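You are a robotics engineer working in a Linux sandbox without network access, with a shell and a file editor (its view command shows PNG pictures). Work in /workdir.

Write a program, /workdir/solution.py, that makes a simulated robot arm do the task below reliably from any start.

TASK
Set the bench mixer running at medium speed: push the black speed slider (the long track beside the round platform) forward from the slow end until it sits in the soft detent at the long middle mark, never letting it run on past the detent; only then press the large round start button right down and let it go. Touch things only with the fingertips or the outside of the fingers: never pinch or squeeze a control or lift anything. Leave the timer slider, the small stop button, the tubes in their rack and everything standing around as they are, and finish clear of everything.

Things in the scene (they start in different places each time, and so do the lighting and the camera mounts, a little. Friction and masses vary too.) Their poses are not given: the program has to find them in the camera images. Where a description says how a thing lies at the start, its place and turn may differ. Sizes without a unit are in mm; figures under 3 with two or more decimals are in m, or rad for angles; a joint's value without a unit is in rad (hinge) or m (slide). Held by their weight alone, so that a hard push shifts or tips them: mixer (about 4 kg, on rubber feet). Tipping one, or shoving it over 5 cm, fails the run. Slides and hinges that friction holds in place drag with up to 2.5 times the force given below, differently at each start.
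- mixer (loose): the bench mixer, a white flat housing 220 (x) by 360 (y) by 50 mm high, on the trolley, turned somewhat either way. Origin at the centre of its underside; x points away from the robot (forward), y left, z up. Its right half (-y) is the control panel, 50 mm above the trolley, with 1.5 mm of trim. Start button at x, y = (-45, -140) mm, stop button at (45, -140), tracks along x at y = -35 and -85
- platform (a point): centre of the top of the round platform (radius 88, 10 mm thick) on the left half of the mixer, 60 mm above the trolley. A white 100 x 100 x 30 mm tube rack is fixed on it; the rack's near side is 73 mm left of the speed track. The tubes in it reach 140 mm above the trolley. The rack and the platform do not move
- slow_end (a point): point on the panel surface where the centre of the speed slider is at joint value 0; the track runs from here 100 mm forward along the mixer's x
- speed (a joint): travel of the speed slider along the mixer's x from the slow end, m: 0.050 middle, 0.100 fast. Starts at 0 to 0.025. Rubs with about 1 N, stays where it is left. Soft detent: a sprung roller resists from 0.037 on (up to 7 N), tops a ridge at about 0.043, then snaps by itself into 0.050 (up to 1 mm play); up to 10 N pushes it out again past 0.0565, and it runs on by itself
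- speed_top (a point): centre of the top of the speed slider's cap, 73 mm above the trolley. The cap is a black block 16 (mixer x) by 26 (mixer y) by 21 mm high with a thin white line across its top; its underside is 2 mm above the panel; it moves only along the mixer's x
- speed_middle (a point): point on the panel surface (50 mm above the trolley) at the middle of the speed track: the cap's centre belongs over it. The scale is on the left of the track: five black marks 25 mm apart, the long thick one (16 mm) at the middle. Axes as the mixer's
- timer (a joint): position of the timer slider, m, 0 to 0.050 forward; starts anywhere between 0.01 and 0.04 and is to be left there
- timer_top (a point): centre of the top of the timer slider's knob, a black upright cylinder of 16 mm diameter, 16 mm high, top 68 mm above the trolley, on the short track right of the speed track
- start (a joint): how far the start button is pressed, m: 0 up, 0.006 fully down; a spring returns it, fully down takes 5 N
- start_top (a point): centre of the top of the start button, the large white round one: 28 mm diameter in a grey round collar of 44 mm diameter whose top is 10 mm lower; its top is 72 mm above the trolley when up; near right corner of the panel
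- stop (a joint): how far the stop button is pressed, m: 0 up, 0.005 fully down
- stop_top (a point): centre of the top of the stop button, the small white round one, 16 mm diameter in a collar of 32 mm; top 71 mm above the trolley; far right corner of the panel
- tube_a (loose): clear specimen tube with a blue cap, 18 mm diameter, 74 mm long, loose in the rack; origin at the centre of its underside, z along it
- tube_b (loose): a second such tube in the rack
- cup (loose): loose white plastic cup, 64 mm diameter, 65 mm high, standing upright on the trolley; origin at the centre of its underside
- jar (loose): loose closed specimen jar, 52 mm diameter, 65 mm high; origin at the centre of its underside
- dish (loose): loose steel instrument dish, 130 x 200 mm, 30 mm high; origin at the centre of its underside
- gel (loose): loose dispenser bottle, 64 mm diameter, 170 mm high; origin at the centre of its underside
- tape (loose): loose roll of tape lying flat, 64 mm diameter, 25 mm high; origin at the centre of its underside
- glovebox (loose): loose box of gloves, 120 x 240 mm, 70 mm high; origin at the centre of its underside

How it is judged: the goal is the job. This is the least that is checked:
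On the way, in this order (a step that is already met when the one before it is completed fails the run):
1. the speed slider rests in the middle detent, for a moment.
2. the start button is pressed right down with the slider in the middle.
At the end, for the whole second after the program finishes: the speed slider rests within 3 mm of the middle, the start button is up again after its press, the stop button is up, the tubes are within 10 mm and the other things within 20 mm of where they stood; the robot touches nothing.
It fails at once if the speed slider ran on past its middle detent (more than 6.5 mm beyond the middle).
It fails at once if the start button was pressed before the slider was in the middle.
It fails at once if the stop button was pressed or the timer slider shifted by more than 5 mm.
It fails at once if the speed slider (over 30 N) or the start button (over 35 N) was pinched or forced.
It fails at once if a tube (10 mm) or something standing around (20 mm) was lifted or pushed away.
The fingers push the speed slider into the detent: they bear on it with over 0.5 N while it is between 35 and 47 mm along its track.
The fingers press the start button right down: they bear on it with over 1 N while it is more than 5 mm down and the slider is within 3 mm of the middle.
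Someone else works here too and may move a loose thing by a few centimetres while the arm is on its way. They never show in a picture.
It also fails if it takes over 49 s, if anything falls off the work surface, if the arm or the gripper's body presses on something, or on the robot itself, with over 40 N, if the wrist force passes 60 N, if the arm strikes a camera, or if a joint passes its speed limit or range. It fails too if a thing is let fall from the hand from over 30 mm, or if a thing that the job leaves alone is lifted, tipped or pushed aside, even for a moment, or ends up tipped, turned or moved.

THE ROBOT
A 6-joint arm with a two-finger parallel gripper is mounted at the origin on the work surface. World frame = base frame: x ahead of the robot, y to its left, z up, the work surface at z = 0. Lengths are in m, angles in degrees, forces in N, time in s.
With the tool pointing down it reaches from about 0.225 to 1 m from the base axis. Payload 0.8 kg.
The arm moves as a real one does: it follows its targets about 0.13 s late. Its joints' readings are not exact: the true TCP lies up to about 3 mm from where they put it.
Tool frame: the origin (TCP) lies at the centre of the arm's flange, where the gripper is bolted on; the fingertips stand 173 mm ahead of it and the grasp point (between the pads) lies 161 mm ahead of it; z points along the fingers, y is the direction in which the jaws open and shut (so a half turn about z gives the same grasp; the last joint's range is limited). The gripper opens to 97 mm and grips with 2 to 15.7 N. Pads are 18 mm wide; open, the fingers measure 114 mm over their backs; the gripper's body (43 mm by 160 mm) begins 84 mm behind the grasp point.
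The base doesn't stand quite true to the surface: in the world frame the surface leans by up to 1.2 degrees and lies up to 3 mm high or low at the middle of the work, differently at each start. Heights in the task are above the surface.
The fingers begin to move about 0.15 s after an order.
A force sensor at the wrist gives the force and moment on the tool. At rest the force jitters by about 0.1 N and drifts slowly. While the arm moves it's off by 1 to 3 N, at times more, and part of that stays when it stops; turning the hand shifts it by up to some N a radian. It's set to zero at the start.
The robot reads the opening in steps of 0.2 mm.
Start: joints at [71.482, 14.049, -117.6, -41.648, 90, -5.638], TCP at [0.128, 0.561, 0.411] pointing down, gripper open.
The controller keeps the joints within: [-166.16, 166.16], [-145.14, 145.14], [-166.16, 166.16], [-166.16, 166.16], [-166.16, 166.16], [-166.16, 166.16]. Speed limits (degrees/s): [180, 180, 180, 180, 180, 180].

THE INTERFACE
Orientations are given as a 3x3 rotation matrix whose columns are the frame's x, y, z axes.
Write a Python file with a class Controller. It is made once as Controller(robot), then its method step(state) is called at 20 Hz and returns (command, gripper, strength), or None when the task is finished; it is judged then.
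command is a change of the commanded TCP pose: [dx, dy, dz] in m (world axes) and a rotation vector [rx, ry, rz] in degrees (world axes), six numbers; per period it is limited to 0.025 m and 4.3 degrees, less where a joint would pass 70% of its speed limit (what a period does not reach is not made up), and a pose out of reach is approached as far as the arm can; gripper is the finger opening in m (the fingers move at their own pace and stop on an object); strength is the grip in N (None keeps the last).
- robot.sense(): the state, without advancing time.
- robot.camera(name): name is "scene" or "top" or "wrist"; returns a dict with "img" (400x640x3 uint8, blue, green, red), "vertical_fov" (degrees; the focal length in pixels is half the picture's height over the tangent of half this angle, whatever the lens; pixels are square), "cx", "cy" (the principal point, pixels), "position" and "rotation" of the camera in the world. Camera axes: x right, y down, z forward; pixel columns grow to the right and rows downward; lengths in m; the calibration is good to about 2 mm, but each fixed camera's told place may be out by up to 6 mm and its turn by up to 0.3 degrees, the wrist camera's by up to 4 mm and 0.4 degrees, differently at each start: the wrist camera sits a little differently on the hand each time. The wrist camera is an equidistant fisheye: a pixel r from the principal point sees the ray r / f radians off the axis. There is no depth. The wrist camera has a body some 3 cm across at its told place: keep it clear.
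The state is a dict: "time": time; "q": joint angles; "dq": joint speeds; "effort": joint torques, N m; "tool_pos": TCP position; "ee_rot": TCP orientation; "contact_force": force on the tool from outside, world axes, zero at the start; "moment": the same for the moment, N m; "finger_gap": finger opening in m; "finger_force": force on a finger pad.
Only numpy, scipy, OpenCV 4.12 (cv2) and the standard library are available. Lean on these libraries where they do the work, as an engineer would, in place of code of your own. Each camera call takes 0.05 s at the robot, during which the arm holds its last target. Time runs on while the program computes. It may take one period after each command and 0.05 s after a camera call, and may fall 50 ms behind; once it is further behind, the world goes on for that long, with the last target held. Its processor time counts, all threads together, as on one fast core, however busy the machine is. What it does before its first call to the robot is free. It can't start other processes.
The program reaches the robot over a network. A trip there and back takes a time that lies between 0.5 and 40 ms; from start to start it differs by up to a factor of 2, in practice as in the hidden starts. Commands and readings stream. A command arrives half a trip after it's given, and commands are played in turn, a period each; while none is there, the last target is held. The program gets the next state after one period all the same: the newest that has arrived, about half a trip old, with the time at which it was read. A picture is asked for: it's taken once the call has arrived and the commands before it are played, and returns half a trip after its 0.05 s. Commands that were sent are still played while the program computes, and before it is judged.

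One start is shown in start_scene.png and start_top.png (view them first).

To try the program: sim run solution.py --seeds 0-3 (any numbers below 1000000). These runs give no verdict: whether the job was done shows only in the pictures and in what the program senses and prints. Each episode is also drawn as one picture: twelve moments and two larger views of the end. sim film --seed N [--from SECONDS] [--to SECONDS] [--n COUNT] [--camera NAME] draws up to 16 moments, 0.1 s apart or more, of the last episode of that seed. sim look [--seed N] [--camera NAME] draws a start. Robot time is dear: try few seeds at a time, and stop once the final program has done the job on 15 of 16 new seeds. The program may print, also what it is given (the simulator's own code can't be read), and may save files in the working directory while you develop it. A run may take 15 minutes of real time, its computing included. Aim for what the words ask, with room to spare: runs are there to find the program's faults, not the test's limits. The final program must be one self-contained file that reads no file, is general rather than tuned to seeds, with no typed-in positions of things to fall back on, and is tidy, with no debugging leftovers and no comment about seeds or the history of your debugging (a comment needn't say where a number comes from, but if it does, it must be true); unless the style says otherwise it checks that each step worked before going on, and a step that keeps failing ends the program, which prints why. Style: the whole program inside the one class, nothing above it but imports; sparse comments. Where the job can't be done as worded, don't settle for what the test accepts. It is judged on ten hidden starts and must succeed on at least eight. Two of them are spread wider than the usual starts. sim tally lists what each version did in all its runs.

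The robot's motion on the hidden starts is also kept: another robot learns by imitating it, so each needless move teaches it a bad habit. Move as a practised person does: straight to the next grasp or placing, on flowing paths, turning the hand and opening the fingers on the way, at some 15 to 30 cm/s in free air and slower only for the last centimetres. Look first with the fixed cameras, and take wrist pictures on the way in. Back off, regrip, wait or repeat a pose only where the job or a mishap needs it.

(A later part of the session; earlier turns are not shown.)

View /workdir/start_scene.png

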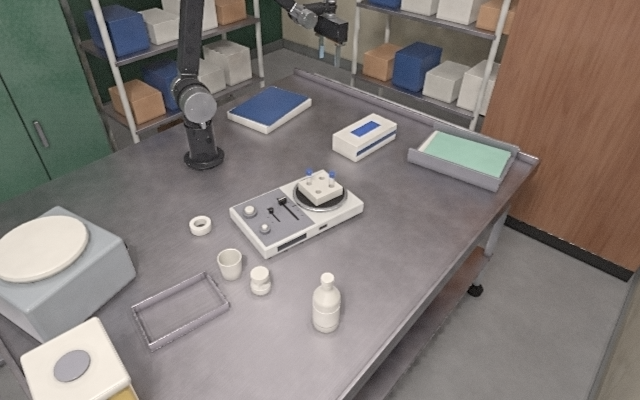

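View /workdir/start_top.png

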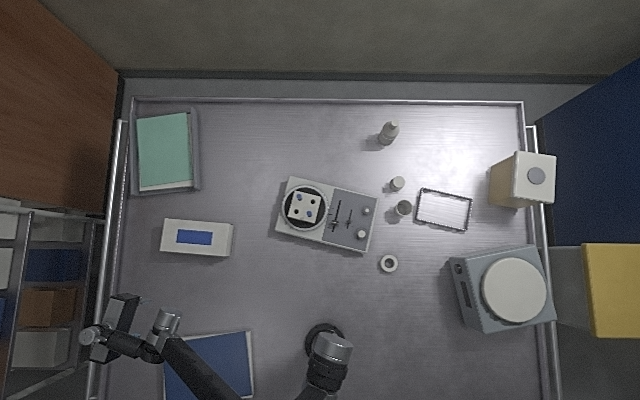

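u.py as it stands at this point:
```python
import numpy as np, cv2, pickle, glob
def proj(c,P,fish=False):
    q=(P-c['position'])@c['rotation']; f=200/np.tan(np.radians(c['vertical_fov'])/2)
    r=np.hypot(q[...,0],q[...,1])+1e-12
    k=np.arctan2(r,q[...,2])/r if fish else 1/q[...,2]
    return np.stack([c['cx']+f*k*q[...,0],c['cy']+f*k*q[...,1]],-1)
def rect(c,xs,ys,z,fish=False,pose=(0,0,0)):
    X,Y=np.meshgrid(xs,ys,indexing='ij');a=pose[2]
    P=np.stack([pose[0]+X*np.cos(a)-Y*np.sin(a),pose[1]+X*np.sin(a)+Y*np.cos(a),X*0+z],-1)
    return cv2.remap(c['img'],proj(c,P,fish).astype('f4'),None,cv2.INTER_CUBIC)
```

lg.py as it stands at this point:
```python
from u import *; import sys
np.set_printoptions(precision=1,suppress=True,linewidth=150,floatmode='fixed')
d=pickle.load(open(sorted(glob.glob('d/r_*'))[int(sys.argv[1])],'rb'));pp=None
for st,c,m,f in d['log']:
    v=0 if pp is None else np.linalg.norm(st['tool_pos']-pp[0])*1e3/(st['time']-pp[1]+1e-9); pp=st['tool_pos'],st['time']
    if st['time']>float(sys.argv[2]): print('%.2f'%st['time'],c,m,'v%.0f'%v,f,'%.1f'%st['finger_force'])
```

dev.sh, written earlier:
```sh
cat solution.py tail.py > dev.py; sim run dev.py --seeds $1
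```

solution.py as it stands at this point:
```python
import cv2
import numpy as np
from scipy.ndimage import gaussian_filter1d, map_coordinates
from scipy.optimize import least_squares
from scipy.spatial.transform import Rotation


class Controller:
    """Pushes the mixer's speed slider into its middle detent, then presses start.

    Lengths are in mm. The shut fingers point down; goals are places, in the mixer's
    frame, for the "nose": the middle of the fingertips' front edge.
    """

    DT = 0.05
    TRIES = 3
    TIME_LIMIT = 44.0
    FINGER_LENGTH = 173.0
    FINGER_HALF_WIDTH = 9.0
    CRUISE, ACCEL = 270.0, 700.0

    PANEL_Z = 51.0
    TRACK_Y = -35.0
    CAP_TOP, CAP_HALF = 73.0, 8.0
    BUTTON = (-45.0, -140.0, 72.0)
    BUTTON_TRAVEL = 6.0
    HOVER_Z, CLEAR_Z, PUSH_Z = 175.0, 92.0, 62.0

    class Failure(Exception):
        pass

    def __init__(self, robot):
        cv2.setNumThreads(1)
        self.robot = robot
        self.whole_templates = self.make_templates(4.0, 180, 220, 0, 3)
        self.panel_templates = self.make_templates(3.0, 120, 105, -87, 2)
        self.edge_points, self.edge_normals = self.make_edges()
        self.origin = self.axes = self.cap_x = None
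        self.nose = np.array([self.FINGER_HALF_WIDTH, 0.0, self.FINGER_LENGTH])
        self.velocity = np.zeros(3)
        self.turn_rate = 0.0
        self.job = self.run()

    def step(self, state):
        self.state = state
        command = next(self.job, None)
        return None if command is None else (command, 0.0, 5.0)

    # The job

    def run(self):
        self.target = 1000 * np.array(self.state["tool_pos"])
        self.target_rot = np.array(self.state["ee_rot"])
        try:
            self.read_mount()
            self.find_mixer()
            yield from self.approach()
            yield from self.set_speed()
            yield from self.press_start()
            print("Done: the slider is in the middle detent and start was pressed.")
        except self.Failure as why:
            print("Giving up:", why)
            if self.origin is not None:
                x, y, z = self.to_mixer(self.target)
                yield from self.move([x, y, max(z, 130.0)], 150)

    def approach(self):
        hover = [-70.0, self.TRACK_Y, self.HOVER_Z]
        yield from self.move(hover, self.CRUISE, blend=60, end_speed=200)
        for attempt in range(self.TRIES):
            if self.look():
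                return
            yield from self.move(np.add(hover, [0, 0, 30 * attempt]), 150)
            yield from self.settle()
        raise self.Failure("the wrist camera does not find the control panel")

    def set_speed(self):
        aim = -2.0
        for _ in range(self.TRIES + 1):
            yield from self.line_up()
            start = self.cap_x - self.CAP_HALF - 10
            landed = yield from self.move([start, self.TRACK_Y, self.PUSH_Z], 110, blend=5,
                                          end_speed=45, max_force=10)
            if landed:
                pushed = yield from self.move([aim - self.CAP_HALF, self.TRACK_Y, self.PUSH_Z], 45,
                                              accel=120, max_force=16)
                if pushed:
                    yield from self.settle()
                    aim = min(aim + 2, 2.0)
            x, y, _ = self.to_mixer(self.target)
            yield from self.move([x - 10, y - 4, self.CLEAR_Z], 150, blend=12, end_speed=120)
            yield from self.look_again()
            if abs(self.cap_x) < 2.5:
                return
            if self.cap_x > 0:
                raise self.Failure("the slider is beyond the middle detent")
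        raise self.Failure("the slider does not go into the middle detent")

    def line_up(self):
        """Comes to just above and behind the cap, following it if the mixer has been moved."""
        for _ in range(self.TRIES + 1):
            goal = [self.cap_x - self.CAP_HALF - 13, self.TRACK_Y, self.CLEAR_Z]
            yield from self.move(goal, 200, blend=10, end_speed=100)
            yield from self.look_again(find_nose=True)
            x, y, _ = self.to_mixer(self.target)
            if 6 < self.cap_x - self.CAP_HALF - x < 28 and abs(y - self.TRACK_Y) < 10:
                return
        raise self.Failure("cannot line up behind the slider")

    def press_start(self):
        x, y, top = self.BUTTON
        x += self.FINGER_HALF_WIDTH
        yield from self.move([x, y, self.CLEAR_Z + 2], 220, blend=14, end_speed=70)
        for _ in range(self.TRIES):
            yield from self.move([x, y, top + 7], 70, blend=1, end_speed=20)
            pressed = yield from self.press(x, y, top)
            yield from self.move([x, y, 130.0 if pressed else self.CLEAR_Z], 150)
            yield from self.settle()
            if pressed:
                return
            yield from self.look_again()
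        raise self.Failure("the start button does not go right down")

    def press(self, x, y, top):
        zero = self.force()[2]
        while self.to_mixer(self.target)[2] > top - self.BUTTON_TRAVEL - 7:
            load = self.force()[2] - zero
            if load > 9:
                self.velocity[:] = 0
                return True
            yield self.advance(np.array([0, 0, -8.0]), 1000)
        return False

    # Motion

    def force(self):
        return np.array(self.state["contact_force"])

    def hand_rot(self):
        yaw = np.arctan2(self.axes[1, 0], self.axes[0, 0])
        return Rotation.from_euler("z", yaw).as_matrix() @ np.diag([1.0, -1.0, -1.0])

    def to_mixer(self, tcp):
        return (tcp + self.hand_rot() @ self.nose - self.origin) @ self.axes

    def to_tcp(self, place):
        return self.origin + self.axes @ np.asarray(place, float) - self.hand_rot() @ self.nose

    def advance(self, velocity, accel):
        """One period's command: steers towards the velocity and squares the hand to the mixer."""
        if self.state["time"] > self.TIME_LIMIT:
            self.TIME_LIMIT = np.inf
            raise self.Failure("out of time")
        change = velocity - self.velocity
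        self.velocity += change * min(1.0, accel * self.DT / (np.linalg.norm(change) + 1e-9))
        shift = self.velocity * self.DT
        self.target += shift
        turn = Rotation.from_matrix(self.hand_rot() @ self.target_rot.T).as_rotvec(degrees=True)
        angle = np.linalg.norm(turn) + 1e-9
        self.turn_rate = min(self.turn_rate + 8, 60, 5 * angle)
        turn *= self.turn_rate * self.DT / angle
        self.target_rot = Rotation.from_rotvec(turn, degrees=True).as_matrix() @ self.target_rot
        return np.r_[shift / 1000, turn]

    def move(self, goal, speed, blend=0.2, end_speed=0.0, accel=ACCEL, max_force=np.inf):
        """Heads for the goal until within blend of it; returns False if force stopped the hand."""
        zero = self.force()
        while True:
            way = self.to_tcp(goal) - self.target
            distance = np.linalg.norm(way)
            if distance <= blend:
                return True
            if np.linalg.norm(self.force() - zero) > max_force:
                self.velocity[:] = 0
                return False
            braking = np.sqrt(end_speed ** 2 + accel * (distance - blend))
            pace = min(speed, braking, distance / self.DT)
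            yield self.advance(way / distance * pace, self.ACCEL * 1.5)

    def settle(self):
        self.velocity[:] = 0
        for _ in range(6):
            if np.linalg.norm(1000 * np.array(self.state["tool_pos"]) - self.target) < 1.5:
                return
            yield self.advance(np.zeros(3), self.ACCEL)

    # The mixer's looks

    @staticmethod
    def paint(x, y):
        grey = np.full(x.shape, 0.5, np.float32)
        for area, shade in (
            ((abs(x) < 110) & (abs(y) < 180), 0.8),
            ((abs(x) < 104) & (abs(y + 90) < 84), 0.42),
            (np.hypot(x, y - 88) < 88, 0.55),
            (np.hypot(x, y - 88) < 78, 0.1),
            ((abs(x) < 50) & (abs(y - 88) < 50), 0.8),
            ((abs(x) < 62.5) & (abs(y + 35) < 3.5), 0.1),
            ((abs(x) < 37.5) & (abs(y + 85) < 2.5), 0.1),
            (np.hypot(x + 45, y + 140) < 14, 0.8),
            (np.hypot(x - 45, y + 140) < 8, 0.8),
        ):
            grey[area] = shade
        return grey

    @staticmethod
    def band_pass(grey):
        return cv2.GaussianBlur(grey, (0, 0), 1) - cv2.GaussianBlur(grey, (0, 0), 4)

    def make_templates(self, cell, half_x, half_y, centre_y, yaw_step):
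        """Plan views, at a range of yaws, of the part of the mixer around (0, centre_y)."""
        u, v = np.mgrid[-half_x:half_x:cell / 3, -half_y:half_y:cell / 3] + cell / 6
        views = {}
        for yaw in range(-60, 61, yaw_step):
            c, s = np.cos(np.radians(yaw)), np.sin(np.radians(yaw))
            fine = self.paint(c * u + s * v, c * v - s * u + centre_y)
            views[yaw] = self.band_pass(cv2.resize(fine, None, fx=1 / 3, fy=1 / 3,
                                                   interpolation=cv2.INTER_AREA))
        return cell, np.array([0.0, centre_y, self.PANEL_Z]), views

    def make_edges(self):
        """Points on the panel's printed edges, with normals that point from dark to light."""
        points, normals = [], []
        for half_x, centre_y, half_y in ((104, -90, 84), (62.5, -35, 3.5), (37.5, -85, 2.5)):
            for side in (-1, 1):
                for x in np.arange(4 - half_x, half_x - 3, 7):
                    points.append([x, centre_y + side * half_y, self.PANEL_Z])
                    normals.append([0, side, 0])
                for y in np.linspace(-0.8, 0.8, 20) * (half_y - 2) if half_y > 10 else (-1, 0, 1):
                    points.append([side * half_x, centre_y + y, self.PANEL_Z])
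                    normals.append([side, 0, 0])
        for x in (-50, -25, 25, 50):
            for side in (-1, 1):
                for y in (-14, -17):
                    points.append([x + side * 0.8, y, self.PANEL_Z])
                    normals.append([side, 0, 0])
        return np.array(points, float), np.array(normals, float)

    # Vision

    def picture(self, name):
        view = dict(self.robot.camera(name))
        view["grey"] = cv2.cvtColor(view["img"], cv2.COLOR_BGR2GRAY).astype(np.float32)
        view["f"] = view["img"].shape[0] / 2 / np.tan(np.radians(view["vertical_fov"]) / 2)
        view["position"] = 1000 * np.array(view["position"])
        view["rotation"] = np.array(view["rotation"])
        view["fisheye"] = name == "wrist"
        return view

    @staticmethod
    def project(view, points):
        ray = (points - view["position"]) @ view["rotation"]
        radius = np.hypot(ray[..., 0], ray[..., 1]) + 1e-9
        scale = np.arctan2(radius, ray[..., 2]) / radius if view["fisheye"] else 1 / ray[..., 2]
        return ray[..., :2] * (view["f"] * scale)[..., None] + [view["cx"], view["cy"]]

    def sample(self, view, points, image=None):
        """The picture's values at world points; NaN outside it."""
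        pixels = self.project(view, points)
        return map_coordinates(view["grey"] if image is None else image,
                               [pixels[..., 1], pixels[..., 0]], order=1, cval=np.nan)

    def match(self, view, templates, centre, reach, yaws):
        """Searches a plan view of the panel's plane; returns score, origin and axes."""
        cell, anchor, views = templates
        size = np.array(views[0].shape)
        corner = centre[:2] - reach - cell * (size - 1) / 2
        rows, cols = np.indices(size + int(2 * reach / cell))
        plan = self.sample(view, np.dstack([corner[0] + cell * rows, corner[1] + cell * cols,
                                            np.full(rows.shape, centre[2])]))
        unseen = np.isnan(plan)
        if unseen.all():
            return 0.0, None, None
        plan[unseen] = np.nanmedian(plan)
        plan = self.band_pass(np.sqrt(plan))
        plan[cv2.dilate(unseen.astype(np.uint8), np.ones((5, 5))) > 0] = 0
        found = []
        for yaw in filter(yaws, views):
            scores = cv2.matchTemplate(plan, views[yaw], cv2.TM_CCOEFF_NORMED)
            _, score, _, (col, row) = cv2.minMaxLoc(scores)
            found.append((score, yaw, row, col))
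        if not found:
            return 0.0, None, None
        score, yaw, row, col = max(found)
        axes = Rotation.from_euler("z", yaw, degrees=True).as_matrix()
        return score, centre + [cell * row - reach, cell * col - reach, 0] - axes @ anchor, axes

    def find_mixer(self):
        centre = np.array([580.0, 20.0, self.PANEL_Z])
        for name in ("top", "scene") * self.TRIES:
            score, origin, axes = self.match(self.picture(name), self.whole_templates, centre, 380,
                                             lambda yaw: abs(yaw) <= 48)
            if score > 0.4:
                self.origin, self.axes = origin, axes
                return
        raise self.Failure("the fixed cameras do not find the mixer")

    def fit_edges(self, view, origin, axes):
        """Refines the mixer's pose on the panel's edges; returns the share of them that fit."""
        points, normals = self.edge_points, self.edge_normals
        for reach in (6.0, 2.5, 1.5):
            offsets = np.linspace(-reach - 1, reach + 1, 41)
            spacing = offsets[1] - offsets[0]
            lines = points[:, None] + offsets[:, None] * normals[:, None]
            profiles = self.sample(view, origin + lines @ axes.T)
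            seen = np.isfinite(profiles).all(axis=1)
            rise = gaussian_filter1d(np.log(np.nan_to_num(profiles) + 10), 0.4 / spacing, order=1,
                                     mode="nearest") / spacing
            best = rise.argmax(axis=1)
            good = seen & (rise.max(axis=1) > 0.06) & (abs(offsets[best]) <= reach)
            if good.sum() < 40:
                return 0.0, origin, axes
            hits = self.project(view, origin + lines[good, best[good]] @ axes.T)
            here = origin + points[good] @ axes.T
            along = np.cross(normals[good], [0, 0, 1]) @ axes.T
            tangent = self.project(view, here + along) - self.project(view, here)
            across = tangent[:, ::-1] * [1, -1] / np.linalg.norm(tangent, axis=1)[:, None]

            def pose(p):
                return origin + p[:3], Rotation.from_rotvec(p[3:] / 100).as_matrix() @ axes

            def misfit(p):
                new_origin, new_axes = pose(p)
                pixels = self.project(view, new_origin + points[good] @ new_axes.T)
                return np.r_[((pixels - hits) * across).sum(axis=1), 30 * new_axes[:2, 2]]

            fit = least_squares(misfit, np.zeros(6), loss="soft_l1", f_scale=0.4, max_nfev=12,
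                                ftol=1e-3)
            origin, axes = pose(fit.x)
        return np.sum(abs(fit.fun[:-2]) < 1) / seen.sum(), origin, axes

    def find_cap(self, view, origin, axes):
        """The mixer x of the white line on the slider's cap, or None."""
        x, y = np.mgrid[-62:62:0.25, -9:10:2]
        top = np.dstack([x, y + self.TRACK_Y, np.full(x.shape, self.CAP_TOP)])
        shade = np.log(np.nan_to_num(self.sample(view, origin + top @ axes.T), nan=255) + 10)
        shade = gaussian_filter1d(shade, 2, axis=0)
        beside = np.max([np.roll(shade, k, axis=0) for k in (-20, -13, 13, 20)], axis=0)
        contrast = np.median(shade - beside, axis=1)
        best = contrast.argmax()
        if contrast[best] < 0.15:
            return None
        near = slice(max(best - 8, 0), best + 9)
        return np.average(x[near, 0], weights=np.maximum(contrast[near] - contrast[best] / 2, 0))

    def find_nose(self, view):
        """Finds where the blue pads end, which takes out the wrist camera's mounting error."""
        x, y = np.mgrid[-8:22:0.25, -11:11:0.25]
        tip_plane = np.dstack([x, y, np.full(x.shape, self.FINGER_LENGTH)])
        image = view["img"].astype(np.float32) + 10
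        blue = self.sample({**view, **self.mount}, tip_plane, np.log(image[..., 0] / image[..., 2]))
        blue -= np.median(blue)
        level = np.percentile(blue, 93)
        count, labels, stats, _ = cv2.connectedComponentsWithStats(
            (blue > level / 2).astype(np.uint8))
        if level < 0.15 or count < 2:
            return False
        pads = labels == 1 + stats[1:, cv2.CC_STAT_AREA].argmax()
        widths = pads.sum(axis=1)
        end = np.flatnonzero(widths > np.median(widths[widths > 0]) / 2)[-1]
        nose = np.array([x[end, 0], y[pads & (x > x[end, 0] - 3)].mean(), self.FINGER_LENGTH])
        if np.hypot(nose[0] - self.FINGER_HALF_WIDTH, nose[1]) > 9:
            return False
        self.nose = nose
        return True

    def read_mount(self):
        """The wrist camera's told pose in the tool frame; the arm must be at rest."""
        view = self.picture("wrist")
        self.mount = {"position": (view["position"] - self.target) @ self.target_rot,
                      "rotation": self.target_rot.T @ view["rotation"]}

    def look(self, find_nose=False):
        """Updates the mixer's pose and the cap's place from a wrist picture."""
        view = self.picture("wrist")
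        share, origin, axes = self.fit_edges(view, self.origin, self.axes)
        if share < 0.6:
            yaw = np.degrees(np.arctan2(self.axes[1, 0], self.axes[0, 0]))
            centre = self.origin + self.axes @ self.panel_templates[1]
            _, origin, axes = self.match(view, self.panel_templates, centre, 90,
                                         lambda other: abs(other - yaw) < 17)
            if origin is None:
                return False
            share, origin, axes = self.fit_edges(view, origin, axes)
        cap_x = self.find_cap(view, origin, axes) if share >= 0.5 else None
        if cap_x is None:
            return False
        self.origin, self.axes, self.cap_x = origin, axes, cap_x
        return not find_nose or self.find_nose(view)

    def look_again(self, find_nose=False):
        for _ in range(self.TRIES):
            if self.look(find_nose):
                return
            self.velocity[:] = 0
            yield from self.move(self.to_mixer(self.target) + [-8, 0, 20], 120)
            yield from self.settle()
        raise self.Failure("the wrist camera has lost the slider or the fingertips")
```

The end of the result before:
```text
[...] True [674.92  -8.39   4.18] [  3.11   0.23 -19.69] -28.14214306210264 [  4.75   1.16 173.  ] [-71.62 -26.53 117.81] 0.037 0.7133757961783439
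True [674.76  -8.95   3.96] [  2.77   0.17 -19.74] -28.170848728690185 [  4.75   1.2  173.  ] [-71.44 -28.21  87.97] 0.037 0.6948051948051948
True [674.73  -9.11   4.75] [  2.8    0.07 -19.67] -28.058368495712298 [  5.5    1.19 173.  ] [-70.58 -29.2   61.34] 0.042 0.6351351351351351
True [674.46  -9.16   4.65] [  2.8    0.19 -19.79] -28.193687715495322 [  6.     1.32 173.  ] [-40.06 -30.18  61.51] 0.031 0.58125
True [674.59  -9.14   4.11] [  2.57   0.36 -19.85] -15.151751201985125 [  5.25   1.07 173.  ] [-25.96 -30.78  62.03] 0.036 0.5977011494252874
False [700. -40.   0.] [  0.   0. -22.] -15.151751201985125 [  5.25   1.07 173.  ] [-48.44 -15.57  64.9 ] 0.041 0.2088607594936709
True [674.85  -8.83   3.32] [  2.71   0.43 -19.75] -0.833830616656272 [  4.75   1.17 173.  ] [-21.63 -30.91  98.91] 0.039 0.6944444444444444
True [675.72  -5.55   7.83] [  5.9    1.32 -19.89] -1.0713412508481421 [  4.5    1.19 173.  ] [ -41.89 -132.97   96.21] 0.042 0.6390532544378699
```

```bash
cd /workdir; cat > geo.py <<'E'
from u import *
from solution import Controller
np.set_printoptions(precision=2,suppress=True,linewidth=170)
from scipy.spatial.transform import Rotation as Ro
d=pickle.load(open(sorted(glob.glob('d/p1_*'))[-1],'rb'))
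class R:
    def camera(s,n): return s.c
r=R();C=Controller(r)
o=np.array([675,-7.,1.]);A=Ro.from_euler('z',-19.7,degrees=True).as_matrix()
P,N=C.edge_points,C.edge_normals
for i in (1,2,3,9,10):
    r.c=d['pics'][i][0];v=C.picture('wrist')
    off=np.linspace(-6,6,121)
    pr=C.sample(v,o+(P[:,None]+off[:,None]*N[:,None])@A.T)
    from scipy.ndimage import gaussian_filter1d as g
    ri=g(np.log(np.nan_to_num(pr)+10),4,order=1);b=off[ri.argmax(1)];ok=np.isfinite(pr).all(1)
    G={}
    for p,n,k,q in zip(P,N,b,ok):
        if q: ax=int(n[1]!=0); G.setdefault(('xy'[ax],p[ax],n[ax]),[]).append(p[ax]+k*n[ax])
    print(i)
    for k,w in G.items():
        if len(w)>2 or i==3: print('  ',k[0],k[1],k[2],np.array(w)[::2 if len(w)>8 else 1].round(1))
E
python3 geo.py
```

```text
1
   y -174.0 -1.0 [-173.1 -173.1 -173.2 -173.  -172.8 -172.3 -172.8 -173.  -173.  -173.2 -172.6 -173.2 -172.9 -172.8 -172.8]
   x -104.0 -1.0 [-101.9 -101.6 -101.8 -101.9 -101.9 -102.3 -102.4 -102.  -102.3 -102.6]
   y -6.0 1.0 [-5.3 -5.3 -5.4 -4.7 -5.2 -5.  -0.6 -1.5 -0.9 -4.6 -5.  -5.5 -5.3 -4.9 -5.1]
   x 104.0 1.0 [102.9 103.5 103.3 103.3 103.5 103.8 103.5 103.4 103.4 103.7]
   y -38.5 -1.0 [-41.9 -41.4 -35.5 -41.5 -41.9 -42.3 -41.8 -41.6 -41.1]
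   x -62.5 -1.0 [-61.2 -61.3 -58.9]
   y -31.5 1.0 [-35.2 -35.5 -33.2 -34.6 -34.2 -34.7 -34.4 -34.8 -34.9]
   x 62.5 1.0 [63.4 63.4 63.6]
   y -87.5 -1.0 [-90.7 -90.7 -91.  -87.5 -89.9]
   x -37.5 -1.0 [-37.3 -36.7 -34.5]
   y -82.5 1.0 [-86.7 -86.4 -86.2 -83.5 -86.7]
   x 37.5 1.0 [37.8 33.1 41.1]
2
   y -174.0 -1.0 [-172.9 -173.4 -173.  -173.8 -173.  -173.2 -172.8 -173.5 -173.5 -172.8 -173.2 -172.9 -172.9 -173.  -173.4]
   x -104.0 -1.0 [-101.4 -101.9 -101.8 -101.9 -102.5 -102.2 -102.4 -102.1 -102.9 -103. ]
   y -6.0 1.0 [-5.8 -5.1 -5.3 -5.6 -5.5 -5.3 -0.7 -1.7 -0.7 -5.4 -5.3 -5.5 -5.4 -5.2 -5.4]
   y -38.5 -1.0 [-42.2 -41.5 -33.5 -42.3 -42.6 -42.6 -42.1 -42.5 -41.6]
   x -62.5 -1.0 [-61.7 -61.8 -58.2]
   y -31.5 1.0 [-35.3 -35.5 -31.7 -35.4 -35.1 -34.9 -34.7 -35.1 -35.6]
   x 62.5 1.0 [63.2 63.4 59. ]
   y -87.5 -1.0 [-91.1 -91.6 -91.  -88.6 -88.1]
   x -37.5 -1.0 [-36.1 -41.1 -38.6]
   y -82.5 1.0 [-86.3 -86.9 -86.5 -84.1 -86.9]
   x 37.5 1.0 [37.7 33.4 34.7]
3
   y -174.0 -1.0 [-173.2 -173.9 -173.4 -173.4 -173.  -173.8 -173.4 -173.5 -173.5 -173.2 -173.5 -173.4 -173.7 -173.3]
   x -104.0 -1.0 [-101.9 -102.5 -102.  -102.3 -102.8 -102.1 -102.8 -103.  -101.3 -101.2]
   y -6.0 1.0 [-5.7 -5.8 -5.8 -5.7 -5.5 -5.5 -0.5 -1.7 -0.9 -5.6 -5.8 -5.6 -5.6 -5.7]
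   y -38.5 -1.0 [-42.4 -42.6 -35.7 -38.1 -42.5 -42.8 -42.8 -42.6 -42. ]
   x -62.5 -1.0 [-61.8 -61.7 -65.7]
   y -31.5 1.0 [-35.6 -35.9 -26.  -34.8 -35.2 -35.2 -35.  -35.2 -35.8]
   x 62.5 1.0 [63.2 63.3 67.2]
   y -87.5 -1.0 [-91.7 -92.  -91.7 -90.1 -92.4]
   x -37.5 -1.0 [-37.2 -41.9 -33.7]
   y -82.5 1.0 [-87.  -86.6 -86.9 -84.6 -86.5]
   x 37.5 1.0 [37.7 33.4 37.1]
   x -50.8 -1.0 [-50.7 -50.7]
   x -49.2 1.0 [-49.3 -49.3]
   x -25.8 -1.0 [-23.3 -25.7]
   x -24.2 1.0 [-24.5 -24.2]
   x 24.2 -1.0 [27.1 25.2]
   x 25.8 1.0 [25.6 26.6]
   x 49.2 -1.0 [50.6 50.4]
   x 50.8 1.0 [52.2 52. ]
9
   y -174.0 -1.0 [-173.3 -173.3 -173.1 -174.  -173.3 -173.7 -173.6 -173.7 -173.4 -173.  -173.1 -173.5 -173.  -173.4 -173.3]
   x -104.0 -1.0 [-100.7 -101.5 -101.5 -101.7 -101.7 -102.  -102.4 -106.3 -103.1 -109.4]
   y -6.0 1.0 [-6.  -5.8 -5.9 -5.9 -5.7 -5.9 -0.5 -1.8 -5.4 -5.4 -5.6 -5.3 -5.5 -5.6 -5.4]
   x 104.0 1.0 [104.  103.9 103.8 103.8 104.  103.8 104.1 104.1 104.2 104.5]
   y -38.5 -1.0 [-40.8 -38.8 -42.5 -42.7 -43.1 -42.5 -42.7 -42.8 -42.5]
   x -62.5 -1.0 [-62.1 -63.4 -67.7]
   y -31.5 1.0 [-29.  -29.3 -36.  -35.3 -26.6 -35.4 -35.1 -35.3 -35.7]
   x 62.5 1.0 [63.3 63.3 59.3]
   y -87.5 -1.0 [-91.7 -92.  -91.7 -87.5 -91.7]
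   x -37.5 -1.0 [-39.7 -36.6 -41.9]
   y -82.5 1.0 [-86.9 -86.8 -86.9 -86.2 -86.9]
   x 37.5 1.0 [36.1 32.9 35.1]
10
   y -174.0 -1.0 [-174.2 -174.3 -174.4 -174.1 -174.  -174.2 -174.1 -174.3 -174.1 -174.1 -174.1 -173.8 -174.2 -173.8 -174. ]
   x -104.0 -1.0 [-102.5 -108.1 -102.6 -102.3 -102.8 -102.8 -103.6 -107.  -103.6 -103.6]
   y -6.0 1.0 [-3.2 -3.4 -3.5 -3.8 -3.7 -3.9 -3.8 -3.9 -3.8 -3.8 -3.9 -4.1 -4.  -3.7 -3.7]
   x 104.0 1.0 [104.5 104.5 104.5 104.5 104.6 104.7]
   y -38.5 -1.0 [-40.9 -41.1 -41.2 -41.3 -41.6 -41.5 -41.6 -41.4 -41.1]
   x -62.5 -1.0 [-62.7 -62.7 -62.7]
   y -31.5 1.0 [-33.8 -34.  -33.7 -33.4 -37.  -33.5 -33.5 -33.4 -34. ]
   x 62.5 1.0 [63.7 63.6 63.5]
   y -87.5 -1.0 [-91.  -91.  -90.9 -93.  -91. ]
   x -37.5 -1.0 [-36.7 -41.9 -35.1]
   y -82.5 1.0 [-86.2 -85.9 -86.1 -77.8 -86.2]
   x 37.5 1.0 [38.1 36.9 42.9]
```

```bash
cd /workdir; cat > geo2.py <<'E'
from u import *
from solution import Controller
from scipy.optimize import least_squares
from scipy.ndimage import gaussian_filter1d as g
np.set_printoptions(precision=2,suppress=True,linewidth=170)
from scipy.spatial.transform import Rotation as Ro
d=pickle.load(open(sorted(glob.glob('d/p1_*'))[-1],'rb'))
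class R:
    def camera(s,n): return s.c
r=R();C=Controller(r);V=[]
for c,st in d['pics'][1:]: r.c=c;V.append(C.picture('wrist'))
def model(q):
    P=[];N=[]
    for (hx,cy,hy,z),n in zip(((q[0],q[1],q[2],q[8]),(q[3],-35,q[4],51.),(q[5],q[6],q[7],51.)),(30,18,10)):
        for s in (-1,1):
            for x in np.linspace(-.93,.93,n): P.append([x*hx,cy+s*hy,z]);N.append([0,s,0])
            for y in np.linspace(-.8,.8,20) if hy>10 else (-.3,0,.3): P.append([s*hx,cy+y*hy,z]);N.append([s,0,0])
    for x in (-50,-25,25,50):
        for s in (-1,1):
            for y in (-11,-13): P.append([x+s*q[9],y,51]);N.append([s,0,0])
    return np.array(P),np.array(N,float)
p=np.r_[674,-11,1,0,0,-19.7, 0,0,0,0,0,0, 103,-86,84,62.5,3.5,37.5,-85,2.5,51,.8]
def st(p):
    return p[:3],Ro.from_euler('xyz',p[3:6],degrees=True).as_matrix(),[{**v,'position':v['position']+v['rotation']@p[6:9],'rotation':v['rotation']@Ro.from_rotvec(p[9:12],degrees=True).as_matrix()} for v in V]
for reach in (4,2,1.5,1.5):
    o,A,W=st(p);P,N=model(p[12:]);H=[]
    for v in W:
        off=np.linspace(-reach,reach,61);L=o+(P[:,None]+off[:,None]*N[:,None])@A.T
        pr=C.sample(v,L);ri=g(np.nan_to_num(pr),.4/(off[1]-off[0]),order=1,mode='nearest');b=ri.argmax(1);ok=np.isfinite(pr).all(1)&(b>1)&(b<59)
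        h=C.project(v,L[np.arange(len(P)),b]);t=C.project(v,o+(P+np.cross(N,[0,0,1]))@A.T)-C.project(v,o+P@A.T);t/=np.linalg.norm(t,axis=1)[:,None]
        H.append((ok,h,t[:,::-1]*[1,-1]))
    def f(p):
        o,A,W=st(p);P,N=model(p[12:])
        return np.concatenate([((C.project(v,o+P@A.T)-h)*n).sum(1)[ok] for v,(ok,h,n) in zip(W,H)]+[p[6:9]*.1,p[9:12]*1])
    s=least_squares(f,p,loss='cauchy',f_scale=.3);p=s.x;print(p,np.median(abs(s.fun)))
E
python3 geo2.py
```

```text
[674.84 -14.43   3.37   0.46   0.14 -19.47   1.6   -2.14  -0.3   -0.03   0.54  -0.03 102.89 -86.02  84.12  62.1    3.79  36.95 -85.07   2.57  50.59   0.81] 0.25673558495352305
[674.89 -14.29   3.34   0.48   0.17 -19.49   1.53  -2.27  -0.28  -0.06   0.52  -0.02 102.84 -86.04  84.13  62.1    3.77  36.96 -85.06   2.58  50.54   0.82] 0.23741132783268187
[726.96 -35.55 -12.78   0.45   0.17 -19.5    1.6  -60.76   0.15  -0.05   0.53  -0.02 102.8  -86.01  84.11  62.1    3.77  36.95 -85.04   2.59  50.54   0.83] 0.23524940664796867
[727.28 -35.68 -12.87   0.46   0.17 -19.5    1.62 -61.11   0.14  -0.05   0.53  -0.01 102.8  -86.01  84.11  62.08   3.77  36.95 -85.04   2.59  50.56   0.83] 0.2306980344902153
```

```bash
cd /workdir; python3 - <<'E'
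s=open('solution.py').read()
s=s.replace("(abs(x) < 104) & (abs(y + 90) < 84)","(abs(x) < 103) & (abs(y + 86) < 84)").replace("abs(x) < 62.5","abs(x) < 62").replace("abs(x) < 37.5","abs(x) < 37")
s=s.replace("((104, -90, 84), (62.5, -35, 3.5), (37.5, -85, 2.5))","((103, -86, 84), (62, -35, 3.7), (37, -85, 2.5))").replace("(-14, -17)","(-10, -13)")
s=s.replace("PANEL_Z = 51.0","PANEL_Z = 50.8").replace("120, 105, -87, 2","120, 105, -86, 2")
s=s.replace("nose = np.array([x[end, 0], y","nose = np.array([x[end, 0] + self.PAD_INSET, y").replace("    CRUISE,","    PAD_INSET = 2.5\n    CRUISE,")
open('solution.py','w').write(s)
E
sh dev.sh 1; python3 lg.py -1 0
```

```text
seed 1: ran (9.95 s)
  peaks (forces smoothed over 0.04 s; joint_speed as a share of its limit): {'wrist_N': 12.21, 'joint_speed': 0.18}
  printed:
      match 0.77 [568. 204.   0.] 54ms
    t=2.06 look True ['0.88/16ms'] [573.  201.4  -0.6] [0.2 0.8 7.8] cap -37.0 nose [9. 0.] at [-108.3   15.   180.3]
    t=2.72 look True ['0.90/8ms'] [572.5 200.8  -0.1] [0.3 0.7 7.8] cap -37.0 nose [ 8.  -3.2] at [-62.  -27.9  98.8]
    t=4.73 look True ['0.73/8ms'] [572.  200.5   0. ] [0.2 1.2 7.7] cap -1.1 nose [ 8.  -3.2] at [-17.2 -37.6  82.4]
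    Done: the slider is in the middle detent and start was pressed.
seed 1 drawn, picture: /workdir/pics/film_4_1.png
1 run
0.16 [-386.6  394.1  236.5] [-391.2  400.4  237.4] v0 [ 0.0  0.1 -0.0] 0.0
0.21 [-381.9  387.8  235.6] [-391.2  400.4  237.4] v0 [-0.1  0.0 -0.0] 0.0
0.26 [-375.7  379.4  234.4] [-390.5  399.9  237.5] v17 [-0.3  0.7 -0.2] 0.0
0.31 [-368.0  368.9  232.9] [-388.3  397.3  237.5] v68 [-0.4  1.1  0.5] 0.0
0.36 [-360.0  358.1  231.4] [-384.4  392.2  236.8] v130 [-0.8  0.7  0.2] 0.0
0.41 [-352.1  347.3  229.8] [-379.0  384.6  235.6] v189 [-0.4  0.5  0.6] 0.0
0.46 [-344.1  336.5  228.3] [-372.2  375.2  234.2] v233 [-0.6  0.4  0.1] 0.0
0.51 [-336.2  325.7  226.7] [-364.7  364.9  232.8] v256 [-0.3  1.0  0.8] 0.0
0.56 [-328.2  315.0  225.2] [-356.8  354.3  231.4] v266 [0.5 0.7 0.8] 0.0
0.61 [-320.2  304.2  223.6] [-348.8  343.5  229.9] v270 [-0.3  0.6 -0.3] 0.0
0.66 [-312.3  293.4  222.1] [-340.8  332.7  228.5] v271 [-0.2 -0.0 -0.5] 0.0
0.71 [-304.3  282.6  220.5] [-332.7  321.9  227.0] v271 [-0.2  0.0 -1.0] 0.0
0.76 [-296.3  271.8  219.0] [-324.7  311.1  225.5] v271 [-0.3  0.4 -1.1] 0.0
0.81 [-288.4  261.0  217.4] [-316.7  300.3  223.9] v270 [-0.4 -0.3  0.2] 0.0
0.86 [-280.4  250.2  215.9] [-308.7  289.5  222.4] v270 [-1.1  0.1 -0.7] 0.0
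0.91 [-272.5  239.4  214.3] [-300.8  278.7  220.9] v270 [-0.8  0.6 -0.6] 0.0
0.96 [-264.5  228.6  212.8] [-292.8  267.9  219.3] v270 [ 0.0 -0.3 -0.6] 0.0
1.01 [-256.5  217.8  211.2] [-284.8  257.1  217.8] v270 [-1.2 -0.4  0.5] 0.0
1.06 [-248.6  207.0  209.7] [-276.8  246.3  216.2] v270 [-1.8 -0.4  0.5] 0.0
1.11 [-240.6  196.2  208.2] [-268.9  235.5  214.7] v270 [-1.5  0.3 -0.4] 0.0
1.16 [-232.6  185.5  206.6] [-260.9  224.8  213.2] v270 [-1.8 -0.5 -1.0] 0.0
1.21 [-224.7  174.7  205.1] [-252.9  214.0  211.6] v270 [-0.9  0.2 -0.9] 0.0
1.26 [-216.7  163.9  203.5] [-245.0  203.2  210.1] v270 [-1.0  0.6 -0.2] 0.0
1.31 [-208.8  153.1  202.0] [-237.0  192.4  208.6] v270 [-1.5  0.4  1.0] 0.0
1.36 [-200.8  142.3  200.4] [-229.0  181.6  207.1] v270 [-0.7  0.0  0.3] 0.0
1.41 [-192.8  131.5  198.9] [-221.2  170.8  206.0] v269 [-0.6  0.3 -0.2] 0.0
1.46 [-184.9  120.7  197.3] [-213.4  159.9  205.2] v268 [-0.7  0.9 -0.7] 0.0
1.51 [-176.9  109.9  195.8] [-205.7  148.9  204.7] v268 [-1.4  0.3  0.1] 0.0
1.56 [-169.0   99.1  194.2] [-198.0  138.0  204.4] v267 [-1.7  0.3  0.2] 0.0
1.61 [-161.0   88.3  192.7] [-190.2  127.2  203.6] v267 [-1.9  1.6 -0.7] 0.0
1.66 [-153.0   77.5  191.1] [-182.3  116.4  202.3] v268 [-1.7  1.2 -0.4] 0.0
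1.71 [-145.1   66.7  189.6] [-174.4  105.6  200.7] v269 [-1.9  0.0 -0.4] 0.0
1.76 [-137.1   56.0  188.0] [-166.8   94.7  198.7] v269 [-1.9  0.2  0.0] 0.0
1.81 [-129.1   45.2  186.5] [-159.5   83.7  196.4] v268 [-1.6  1.0  0.7] 0.0
1.86 [-121.4   34.7  185.0] [-152.6   72.6  193.7] v268 [-1.4  0.7  1.7] 0.0
1.91 [-114.3   25.0  183.6] [-145.5   61.6  191.1] v266 [-1.2  0.5  0.4] 0.0
1.96 [-107.6   16.0  182.3] [-137.9   50.9  189.2] v265 [-1.4  0.2 -0.3] 0.0
2.01 [-101.6    7.8  181.1] [-130.2   40.5  187.7] v260 [-1.3 -0.0 -0.3] 0.0
2.06 [-102.9    7.9  177.0] [-128.9   38.5  185.2] v249 [-1.9  0.3  0.0] 0.0
2.17 [-98.0   2.2 171.5] [-116.3   20.6  182.8] v204 [-0.7 -0.2 -0.5] 0.0
2.22 [-93.7  -2.1 163.9] [-112.5   15.8  181.9] v124 [-1.2  0.4 -0.2] 0.0
2.27 [-89.6  -5.9 155.6] [-108.2   10.8  180.1] v137 [-1.0  0.2  0.9] 0.0
2.32 [-85.5  -9.7 147.3] [-103.5    5.7  176.4] v156 [-0.8  0.3  0.9] 0.0
2.37 [-81.4 -13.5 139.0] [-99.0   1.0 170.6] v175 [-0.9  0.3  0.7] 0.0
2.42 [-77.2 -17.3 130.7] [-94.7  -3.2 163.1] v192 [-1.4 -0.4  0.6] 0.0
2.47 [-73.4 -20.9 122.9] [-90.5  -7.2 154.8] v201 [-1.4 -0.1  0.0] 0.0
2.52 [-69.9 -24.1 115.8] [-86.4 -11.0 146.4] v203 [-1.5  0.4  0.8] 0.0
2.57 [-66.7 -27.0 109.5] [-82.3 -14.8 138.0] v201 [-1.3  0.4 -0.6] 0.0
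2.62 [-64.0 -29.5 104.0] [-78.3 -18.4 129.9] v194 [-0.9  0.3  0.8] 0.0
2.67 [-61.6 -31.7  99.3] [-74.7 -21.7 122.4] v181 [-1.3  0.3  0.6] 0.0
2.72 [-61.0 -28.9  93.5] [-71.7 -20.9 115.1] v164 [-1.2 -0.4  0.1] 0.0
2.83 [-60.0 -29.9  88.2] [-65.8 -26.3 103.0] v124 [-1.2 -0.1 -0.4] 0.0
2.88 [-59.0 -30.9  82.9] [-64.3 -27.3 100.4] v63 [-1.6  0.4  0.2] 0.0
2.93 [-58.0 -32.0  77.6] [-62.9 -28.1  97.6] v66 [-1.6  0.3  0.8] 0.0
2.98 [-57.1 -32.9  72.8] [-61.5 -29.0  93.4] v90 [-1.6  0.3  0.2] 0.0
3.03 [-56.3 -33.6  69.0] [-60.2 -30.0  88.1] v111 [-1.1  0.0  0.1] 0.0
3.08 [-55.8 -34.2  66.1] [-59.1 -31.0  82.4] v118 [-1.5  0.1 -0.4] 0.0
3.13 [-53.9 -34.3  65.4] [-58.1 -32.0  76.8] v115 [-1.7  0.2  0.2] 0.0
3.18 [-51.6 -34.4  65.2] [-57.2 -32.9  72.0] v99 [-1.4  0.1 -0.3] 0.0
3.23 [-49.4 -34.4  65.0] [-56.3 -33.6  68.3] v78 [-1.3  0.2 -0.8] 0.0
3.28 [-47.1 -34.4  64.9] [-54.9 -34.0  66.2] v52 [-1.4  0.3 -0.5] 0.0
3.33 [-44.9 -34.5  64.7] [-52.9 -34.2  65.5] v42 [-1.8  0.2 -0.6] 0.0
3.38 [-42.7 -34.5  64.5] [-50.5 -34.2  65.8] v48 [-1.5 -0.2 -0.3] 0.0
3.43 [-40.4 -34.5  64.3] [-48.0 -34.2  66.3] v51 [-1.1  0.1  0.4] 0.0
3.48 [-38.2 -34.6  64.2] [-45.7 -34.3  66.3] v47 [-1.2  0.2 -0.1] 0.0
3.53 [-35.9 -34.6  64.0] [-43.7 -34.3  66.0] v41 [-4.4  0.3  1.7] 1.0
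3.58 [-33.7 -34.6  63.8] [-41.7 -34.4  65.6] v41 [-3.1  0.1 -0.1] 0.9
3.63 [-31.4 -34.7  63.7] [-39.6 -34.4  65.2] v42 [-4.5 -0.3 -0.6] 2.3
3.68 [-29.2 -34.7  63.5] [-37.3 -34.4  65.0] v47 [-3.1  0.1  0.6] 1.0
3.73 [-27.0 -34.7  63.3] [-35.0 -34.5  64.8] v46 [-4.0  0.5  0.3] 1.0
3.78 [-24.7 -34.8  63.1] [-32.7 -34.5  64.5] v46 [-1.8  1.1  0.3] 0.0
3.83 [-22.6 -34.8  63.0] [-30.3 -34.6  64.4] v47 [-3.3  0.2  0.3] 1.0
3.88 [-20.7 -34.8  62.8] [-28.1 -34.6  64.2] v45 [-3.6  0.2  1.2] 1.0
3.93 [-18.9 -34.9  62.7] [-25.8 -34.6  64.0] v45 [-3.3 -0.2 -0.1] 1.3
3.98 [-17.3 -34.9  62.6] [-23.7 -34.7  63.8] v43 [-4.2 -0.5  0.9] 1.5
4.03 [-15.9 -34.9  62.5] [-21.6 -34.7  63.7] v41 [-3.1  0.4  0.7] 1.0
4.08 [-14.6 -34.9  62.4] [-19.9 -34.8  63.4] v36 [-5.1  0.2  1.7] 1.8
4.13 [-13.4 -34.9  62.3] [-18.3 -34.8  63.1] v31 [-4.7  0.1  0.0] 1.9
4.18 [-12.4 -35.0  62.2] [-17.2 -34.8  62.6] v25 [-6.2 -1.5 -2.1] 2.4
4.23 [-11.6 -35.0  62.1] [-15.6 -34.8  62.8] v32 [-2.8 -0.0 -0.4] 0.9
4.28 [-11.0 -35.0  62.1] [-14.1 -34.8  62.9] v31 [-3.7  0.3 -0.1] 1.3
4.33 [-10.5 -35.0  62.0] [-12.8 -34.8  63.1] v27 [-1.8  0.2  0.1] 0.0
4.38 [-10.2 -35.0  62.0] [-11.4 -34.8  63.6] v30 [-1.1  0.4  0.3] 0.0
4.43 [-10.2 -35.0  62.0] [-10.5 -34.8  63.7] v18 [-1.3  0.1  0.1] 0.0
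4.48 [-10.2 -35.0  62.0] [-10.0 -34.8  63.6] v10 [-1.4  0.2  0.0] 0.0
4.53 [-11.0 -35.3  64.5] [ -9.8 -34.9  63.4] v5 [-1.3  0.2 -0.1] 0.0
4.58 [-12.7 -36.0  69.4] [ -9.8 -34.9  63.2] v3 [-1.4  0.1 -0.0] 0.0
4.63 [-15.0 -36.9  76.5] [ -9.8 -34.9  63.0] v4 [-1.1  0.2  0.0] 0.0
4.68 [-17.1 -37.8  82.7] [-10.0 -35.1  62.7] v9 [-1.4  0.1 -1.0] 0.0
4.73 [-19.3 -40.7  87.4] [-10.2 -35.4  64.6] v46 [-1.3  0.3 -0.9] 0.0
4.84 [-21.3 -46.2  91.2] [-12.8 -36.8  77.9] v126 [-1.1  0.4  0.6] 0.0
4.89 [-23.2 -53.9  93.5] [-14.4 -37.7  82.6] v100 [-1.1  0.5 -0.0] 0.0
4.94 [-24.9 -63.7  94.3] [-16.5 -39.9  86.4] v97 [-1.3  0.7  0.1] 0.0
4.99 [-26.5 -74.6  94.3] [-18.8 -44.2  90.0] v121 [-1.7  0.5  0.5] 0.0
5.04 [-27.9 -84.7  94.2] [-21.0 -50.7  93.0] v149 [-1.8  1.0  0.3] 0.0
5.09 [-29.3 -93.8  94.2] [-23.0 -59.2  94.9] v180 [-1.6  0.8  0.6] 0.0
5.14 [ -30.5 -102.1   94.2] [-24.9 -69.0  95.4] v200 [-1.2 -0.0  0.5] 0.0
5.19 [ -31.5 -109.4   94.1] [-26.6 -79.0  95.2] v204 [-1.4 -0.0  0.5] 0.0
5.24 [ -32.5 -115.8   94.1] [-28.1 -88.6  95.0] v194 [-1.1  0.6 -0.6] 0.0
5.29 [ -33.3 -121.3   94.1] [-29.4 -97.5  94.9] v179 [-1.8 -0.4 -0.2] 0.0
5.34 [ -33.9 -125.8   94.1] [ -30.5 -105.4   94.8] v160 [-1.8 -0.4 -0.1] 0.0
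5.39 [ -34.4 -129.3   94.0] [ -31.6 -112.4   94.8] v141 [-1.8 -0.1 -0.6] 0.0
5.44 [ -34.8 -131.6   91.7] [ -32.5 -118.4   94.8] v121 [-1.2 -0.0 -0.2] 0.0
5.49 [ -35.1 -133.6   88.8] [ -33.3 -123.3   94.7] v101 [-1.3 -0.0 -0.1] 0.0
5.54 [ -35.3 -135.5   85.9] [ -33.9 -127.3   94.7] v80 [-1.0 -0.1  0.1] 0.0
5.59 [ -35.6 -137.4   83.0] [ -34.5 -130.2   94.9] v60 [-1.3  0.2 -0.3] 0.0
5.64 [ -35.8 -138.9   80.7] [ -34.9 -132.5   94.8] v46 [-1.1  0.2  0.3] 0.0
5.69 [ -36.0 -139.8   79.3] [ -35.2 -134.4   92.9] v54 [-1.5  0.1  0.1] 0.0
5.74 [ -36.0 -139.8   78.9] [ -35.4 -136.2   89.7] v73 [-1.5  0.5  0.0] 0.0
5.79 [ -36.0 -139.8   78.5] [ -35.7 -137.7   86.2] v76 [-1.4  0.2 -0.4] 0.0
5.84 [ -35.9 -139.8   78.1] [ -36.0 -138.8   83.3] v62 [-1.3  0.1 -0.2] 0.0
5.89 [ -35.9 -139.8   77.7] [ -36.1 -139.3   81.4] v40 [-1.6  0.2 -0.5] 0.0
5.94 [ -35.9 -139.8   77.3] [ -36.0 -139.5   80.3] v22 [-1.5  0.3 -0.1] 0.0
5.99 [ -35.9 -139.8   76.9] [ -35.9 -139.6   79.7] v13 [-1.8  0.1 -0.0] 0.0
6.04 [ -35.9 -139.8   76.5] [ -35.9 -139.6   79.3] v9 [-1.4  0.1  0.1] 0.0
6.09 [ -35.9 -139.8   76.1] [ -35.8 -139.6   78.8] v9 [-1.3  0.3  0.0] 0.0
6.14 [ -35.9 -139.8   75.7] [ -35.8 -139.6   78.4] v9 [-1.4  0.3  0.0] 0.0
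6.19 [ -35.9 -139.8   75.3] [ -35.7 -139.6   77.9] v9 [-1.4  0.3 -0.0] 0.0
6.24 [ -35.9 -139.8   74.9] [ -35.6 -139.6   77.5] v9 [-1.5  0.3  0.1] 0.0
6.29 [ -35.9 -139.8   74.5] [ -35.6 -139.6   77.1] v9 [-1.4  0.3 -0.1] 0.0
6.34 [ -35.9 -139.8   74.1] [ -35.6 -139.6   76.6] v9 [-1.6  0.3 -0.0] 0.0
6.39 [ -35.9 -139.8   73.7] [ -35.8 -139.6   76.0] v13 [-1.6  0.3  0.0] 0.0
6.44 [ -35.8 -139.8   73.3] [ -35.9 -139.6   75.4] v11 [-1.4  0.3 -0.0] 0.0
6.49 [ -35.8 -139.8   72.9] [ -36.0 -139.6   75.0] v9 [-1.4  0.1 -0.2] 0.0
6.54 [ -35.8 -139.8   72.5] [ -35.9 -139.6   74.6] v8 [-1.4  0.3  0.0] 0.0
6.59 [ -35.8 -139.8   72.1] [ -35.9 -139.6   74.2] v8 [-1.3  0.2 -0.0] 0.0
6.64 [ -35.8 -139.8   71.7] [ -35.8 -139.6   73.8] v8 [-1.4  0.2  0.1] 0.0
6.69 [ -35.8 -139.8   71.3] [ -35.8 -139.6   73.4] v8 [-1.4  0.2  0.3] 0.0
6.74 [ -35.8 -139.8   70.9] [ -35.8 -139.6   73.1] v8 [-1.4  0.1  0.2] 0.0
6.79 [ -35.8 -139.8   70.5] [ -35.8 -139.6   72.7] v8 [-1.4  0.2 -0.1] 0.0
6.84 [ -35.8 -139.8   70.1] [ -35.8 -139.6   72.3] v8 [-1.4  0.3 -0.2] 0.0
6.89 [ -35.8 -139.8   69.7] [ -35.7 -139.6   71.9] v8 [-1.4  0.1  0.0] 0.0
6.94 [ -35.8 -139.9   69.3] [ -35.7 -139.6   71.5] v7 [-2.2  0.5  1.5] 0.7
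6.99 [ -35.7 -139.9   68.9] [ -35.7 -139.6   71.2] v7 [-2.1  0.3  1.5] 0.8
7.04 [ -35.7 -139.9   68.5] [ -35.7 -139.6   70.8] v7 [-2.2  0.3  1.8] 0.9
7.09 [ -35.7 -139.9   68.1] [ -35.7 -139.6   70.4] v7 [-2.5  0.2  2.0] 1.0
7.14 [ -35.7 -139.9   67.7] [ -35.7 -139.6   70.1] v8 [-2.4  0.2  2.3] 1.1
7.19 [ -35.7 -139.9   67.3] [ -35.7 -139.6   69.7] v8 [-2.9  0.3  2.5] 1.2
7.24 [ -35.7 -139.9   66.9] [ -35.7 -139.6   69.3] v8 [-2.9 -0.0  2.6] 1.3
7.29 [ -35.7 -139.9   66.5] [ -35.6 -139.6   68.9] v8 [-2.9 -0.1  3.0] 1.5
7.34 [ -35.7 -139.9   66.1] [ -35.6 -139.6   68.5] v8 [-3.2  0.2  3.2] 1.6
7.39 [ -35.7 -139.9   65.7] [ -35.6 -139.7   68.1] v8 [-3.2  0.5  3.4] 1.7
7.44 [ -35.7 -139.9   65.3] [ -35.6 -139.8   67.7] v8 [-3.2  1.1  3.8] 1.8
7.49 [ -35.7 -139.9   64.9] [ -35.6 -139.8   67.3] v8 [-3.1  0.9  3.9] 1.9
7.54 [ -35.7 -139.9   64.5] [ -35.5 -139.8   66.9] v8 [-3.8  1.1  4.1] 2.0
7.59 [ -35.6 -139.9   64.1] [ -35.5 -139.8   66.5] v8 [-3.9  1.1  4.3] 2.1
7.64 [ -35.6 -139.9   63.7] [ -35.4 -139.8   66.1] v8 [-3.9  0.8  4.6] 2.2
7.69 [ -35.6 -139.9   63.3] [ -35.5 -139.8   65.7] v8 [-3.2  0.6  4.7] 2.4
7.74 [ -35.6 -139.9   65.9] [ -35.5 -139.8   65.5] v5 [-5.4  0.9  9.2] 4.4
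7.79 [ -35.7 -139.9   71.2] [ -35.5 -139.8   65.4] v2 [-7.0  0.7 11.9] 5.9
7.84 [ -35.7 -139.9   78.7] [ -35.5 -139.8   65.4] v0 [-5.7  0.8 11.2] 5.5
7.89 [ -35.8 -139.9   86.2] [ -35.5 -139.9   65.5] v2 [-0.3  0.1  7.5] 3.9
7.94 [ -35.8 -139.9   93.7] [ -35.8 -139.8   66.7] v26 [ 3.1 -0.5  3.8] 2.0
7.99 [ -35.8 -139.9  101.2] [ -36.6 -139.7   70.1] v70 [0.5 0.1 2.0] 1.0
8.04 [ -35.9 -140.0  108.2] [ -37.6 -139.5   75.2] v105 [-1.8  0.5 -0.9] 0.0
8.09 [ -35.9 -140.0  114.4] [ -38.6 -139.4   81.6] v129 [-1.7  0.4 -0.3] 0.0
8.14 [ -35.9 -140.0  119.6] [ -39.1 -139.3   88.6] v141 [-1.4  0.2  0.1] 0.0
8.19 [ -36.0 -140.0  123.8] [ -39.1 -139.3   95.9] v145 [-1.4  0.8 -0.4] 0.0
8.24 [ -36.0 -140.0  127.0] [ -39.0 -139.3  102.7] v136 [-1.6  0.5 -0.1] 0.0
8.29 [ -36.0 -140.0  129.2] [ -38.9 -139.3  108.6] v118 [-1.8  0.5  0.6] 0.0
8.34 [ -36.0 -140.0  130.0] [ -38.6 -139.3  113.9] v105 [-1.6 -0.1 -0.2] 0.0
8.39 [ -36.0 -140.0  130.0] [ -38.2 -139.4  118.8] v99 [-1.4  0.1  0.3] 0.0
8.44 [ -36.0 -140.0  130.0] [ -37.6 -139.5  123.0] v85 [-1.5  0.2  0.1] 0.0
8.49 [ -36.0 -140.0  130.0] [ -37.1 -139.5  126.0] v60 [-1.1  0.3  0.1] 0.0
8.54 [ -36.0 -140.0  130.0] [ -36.8 -139.6  127.6] v33 [-1.4  0.4 -0.0] 0.0
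8.59 [ -36.0 -140.0  130.0] [ -36.6 -139.7  128.4] v16 [-1.4  0.3 -0.1] 0.0
8.64 [ -36.0 -140.0  130.0] [ -36.5 -139.9  128.8] v9 [-1.5  0.2  0.0] 0.0
```

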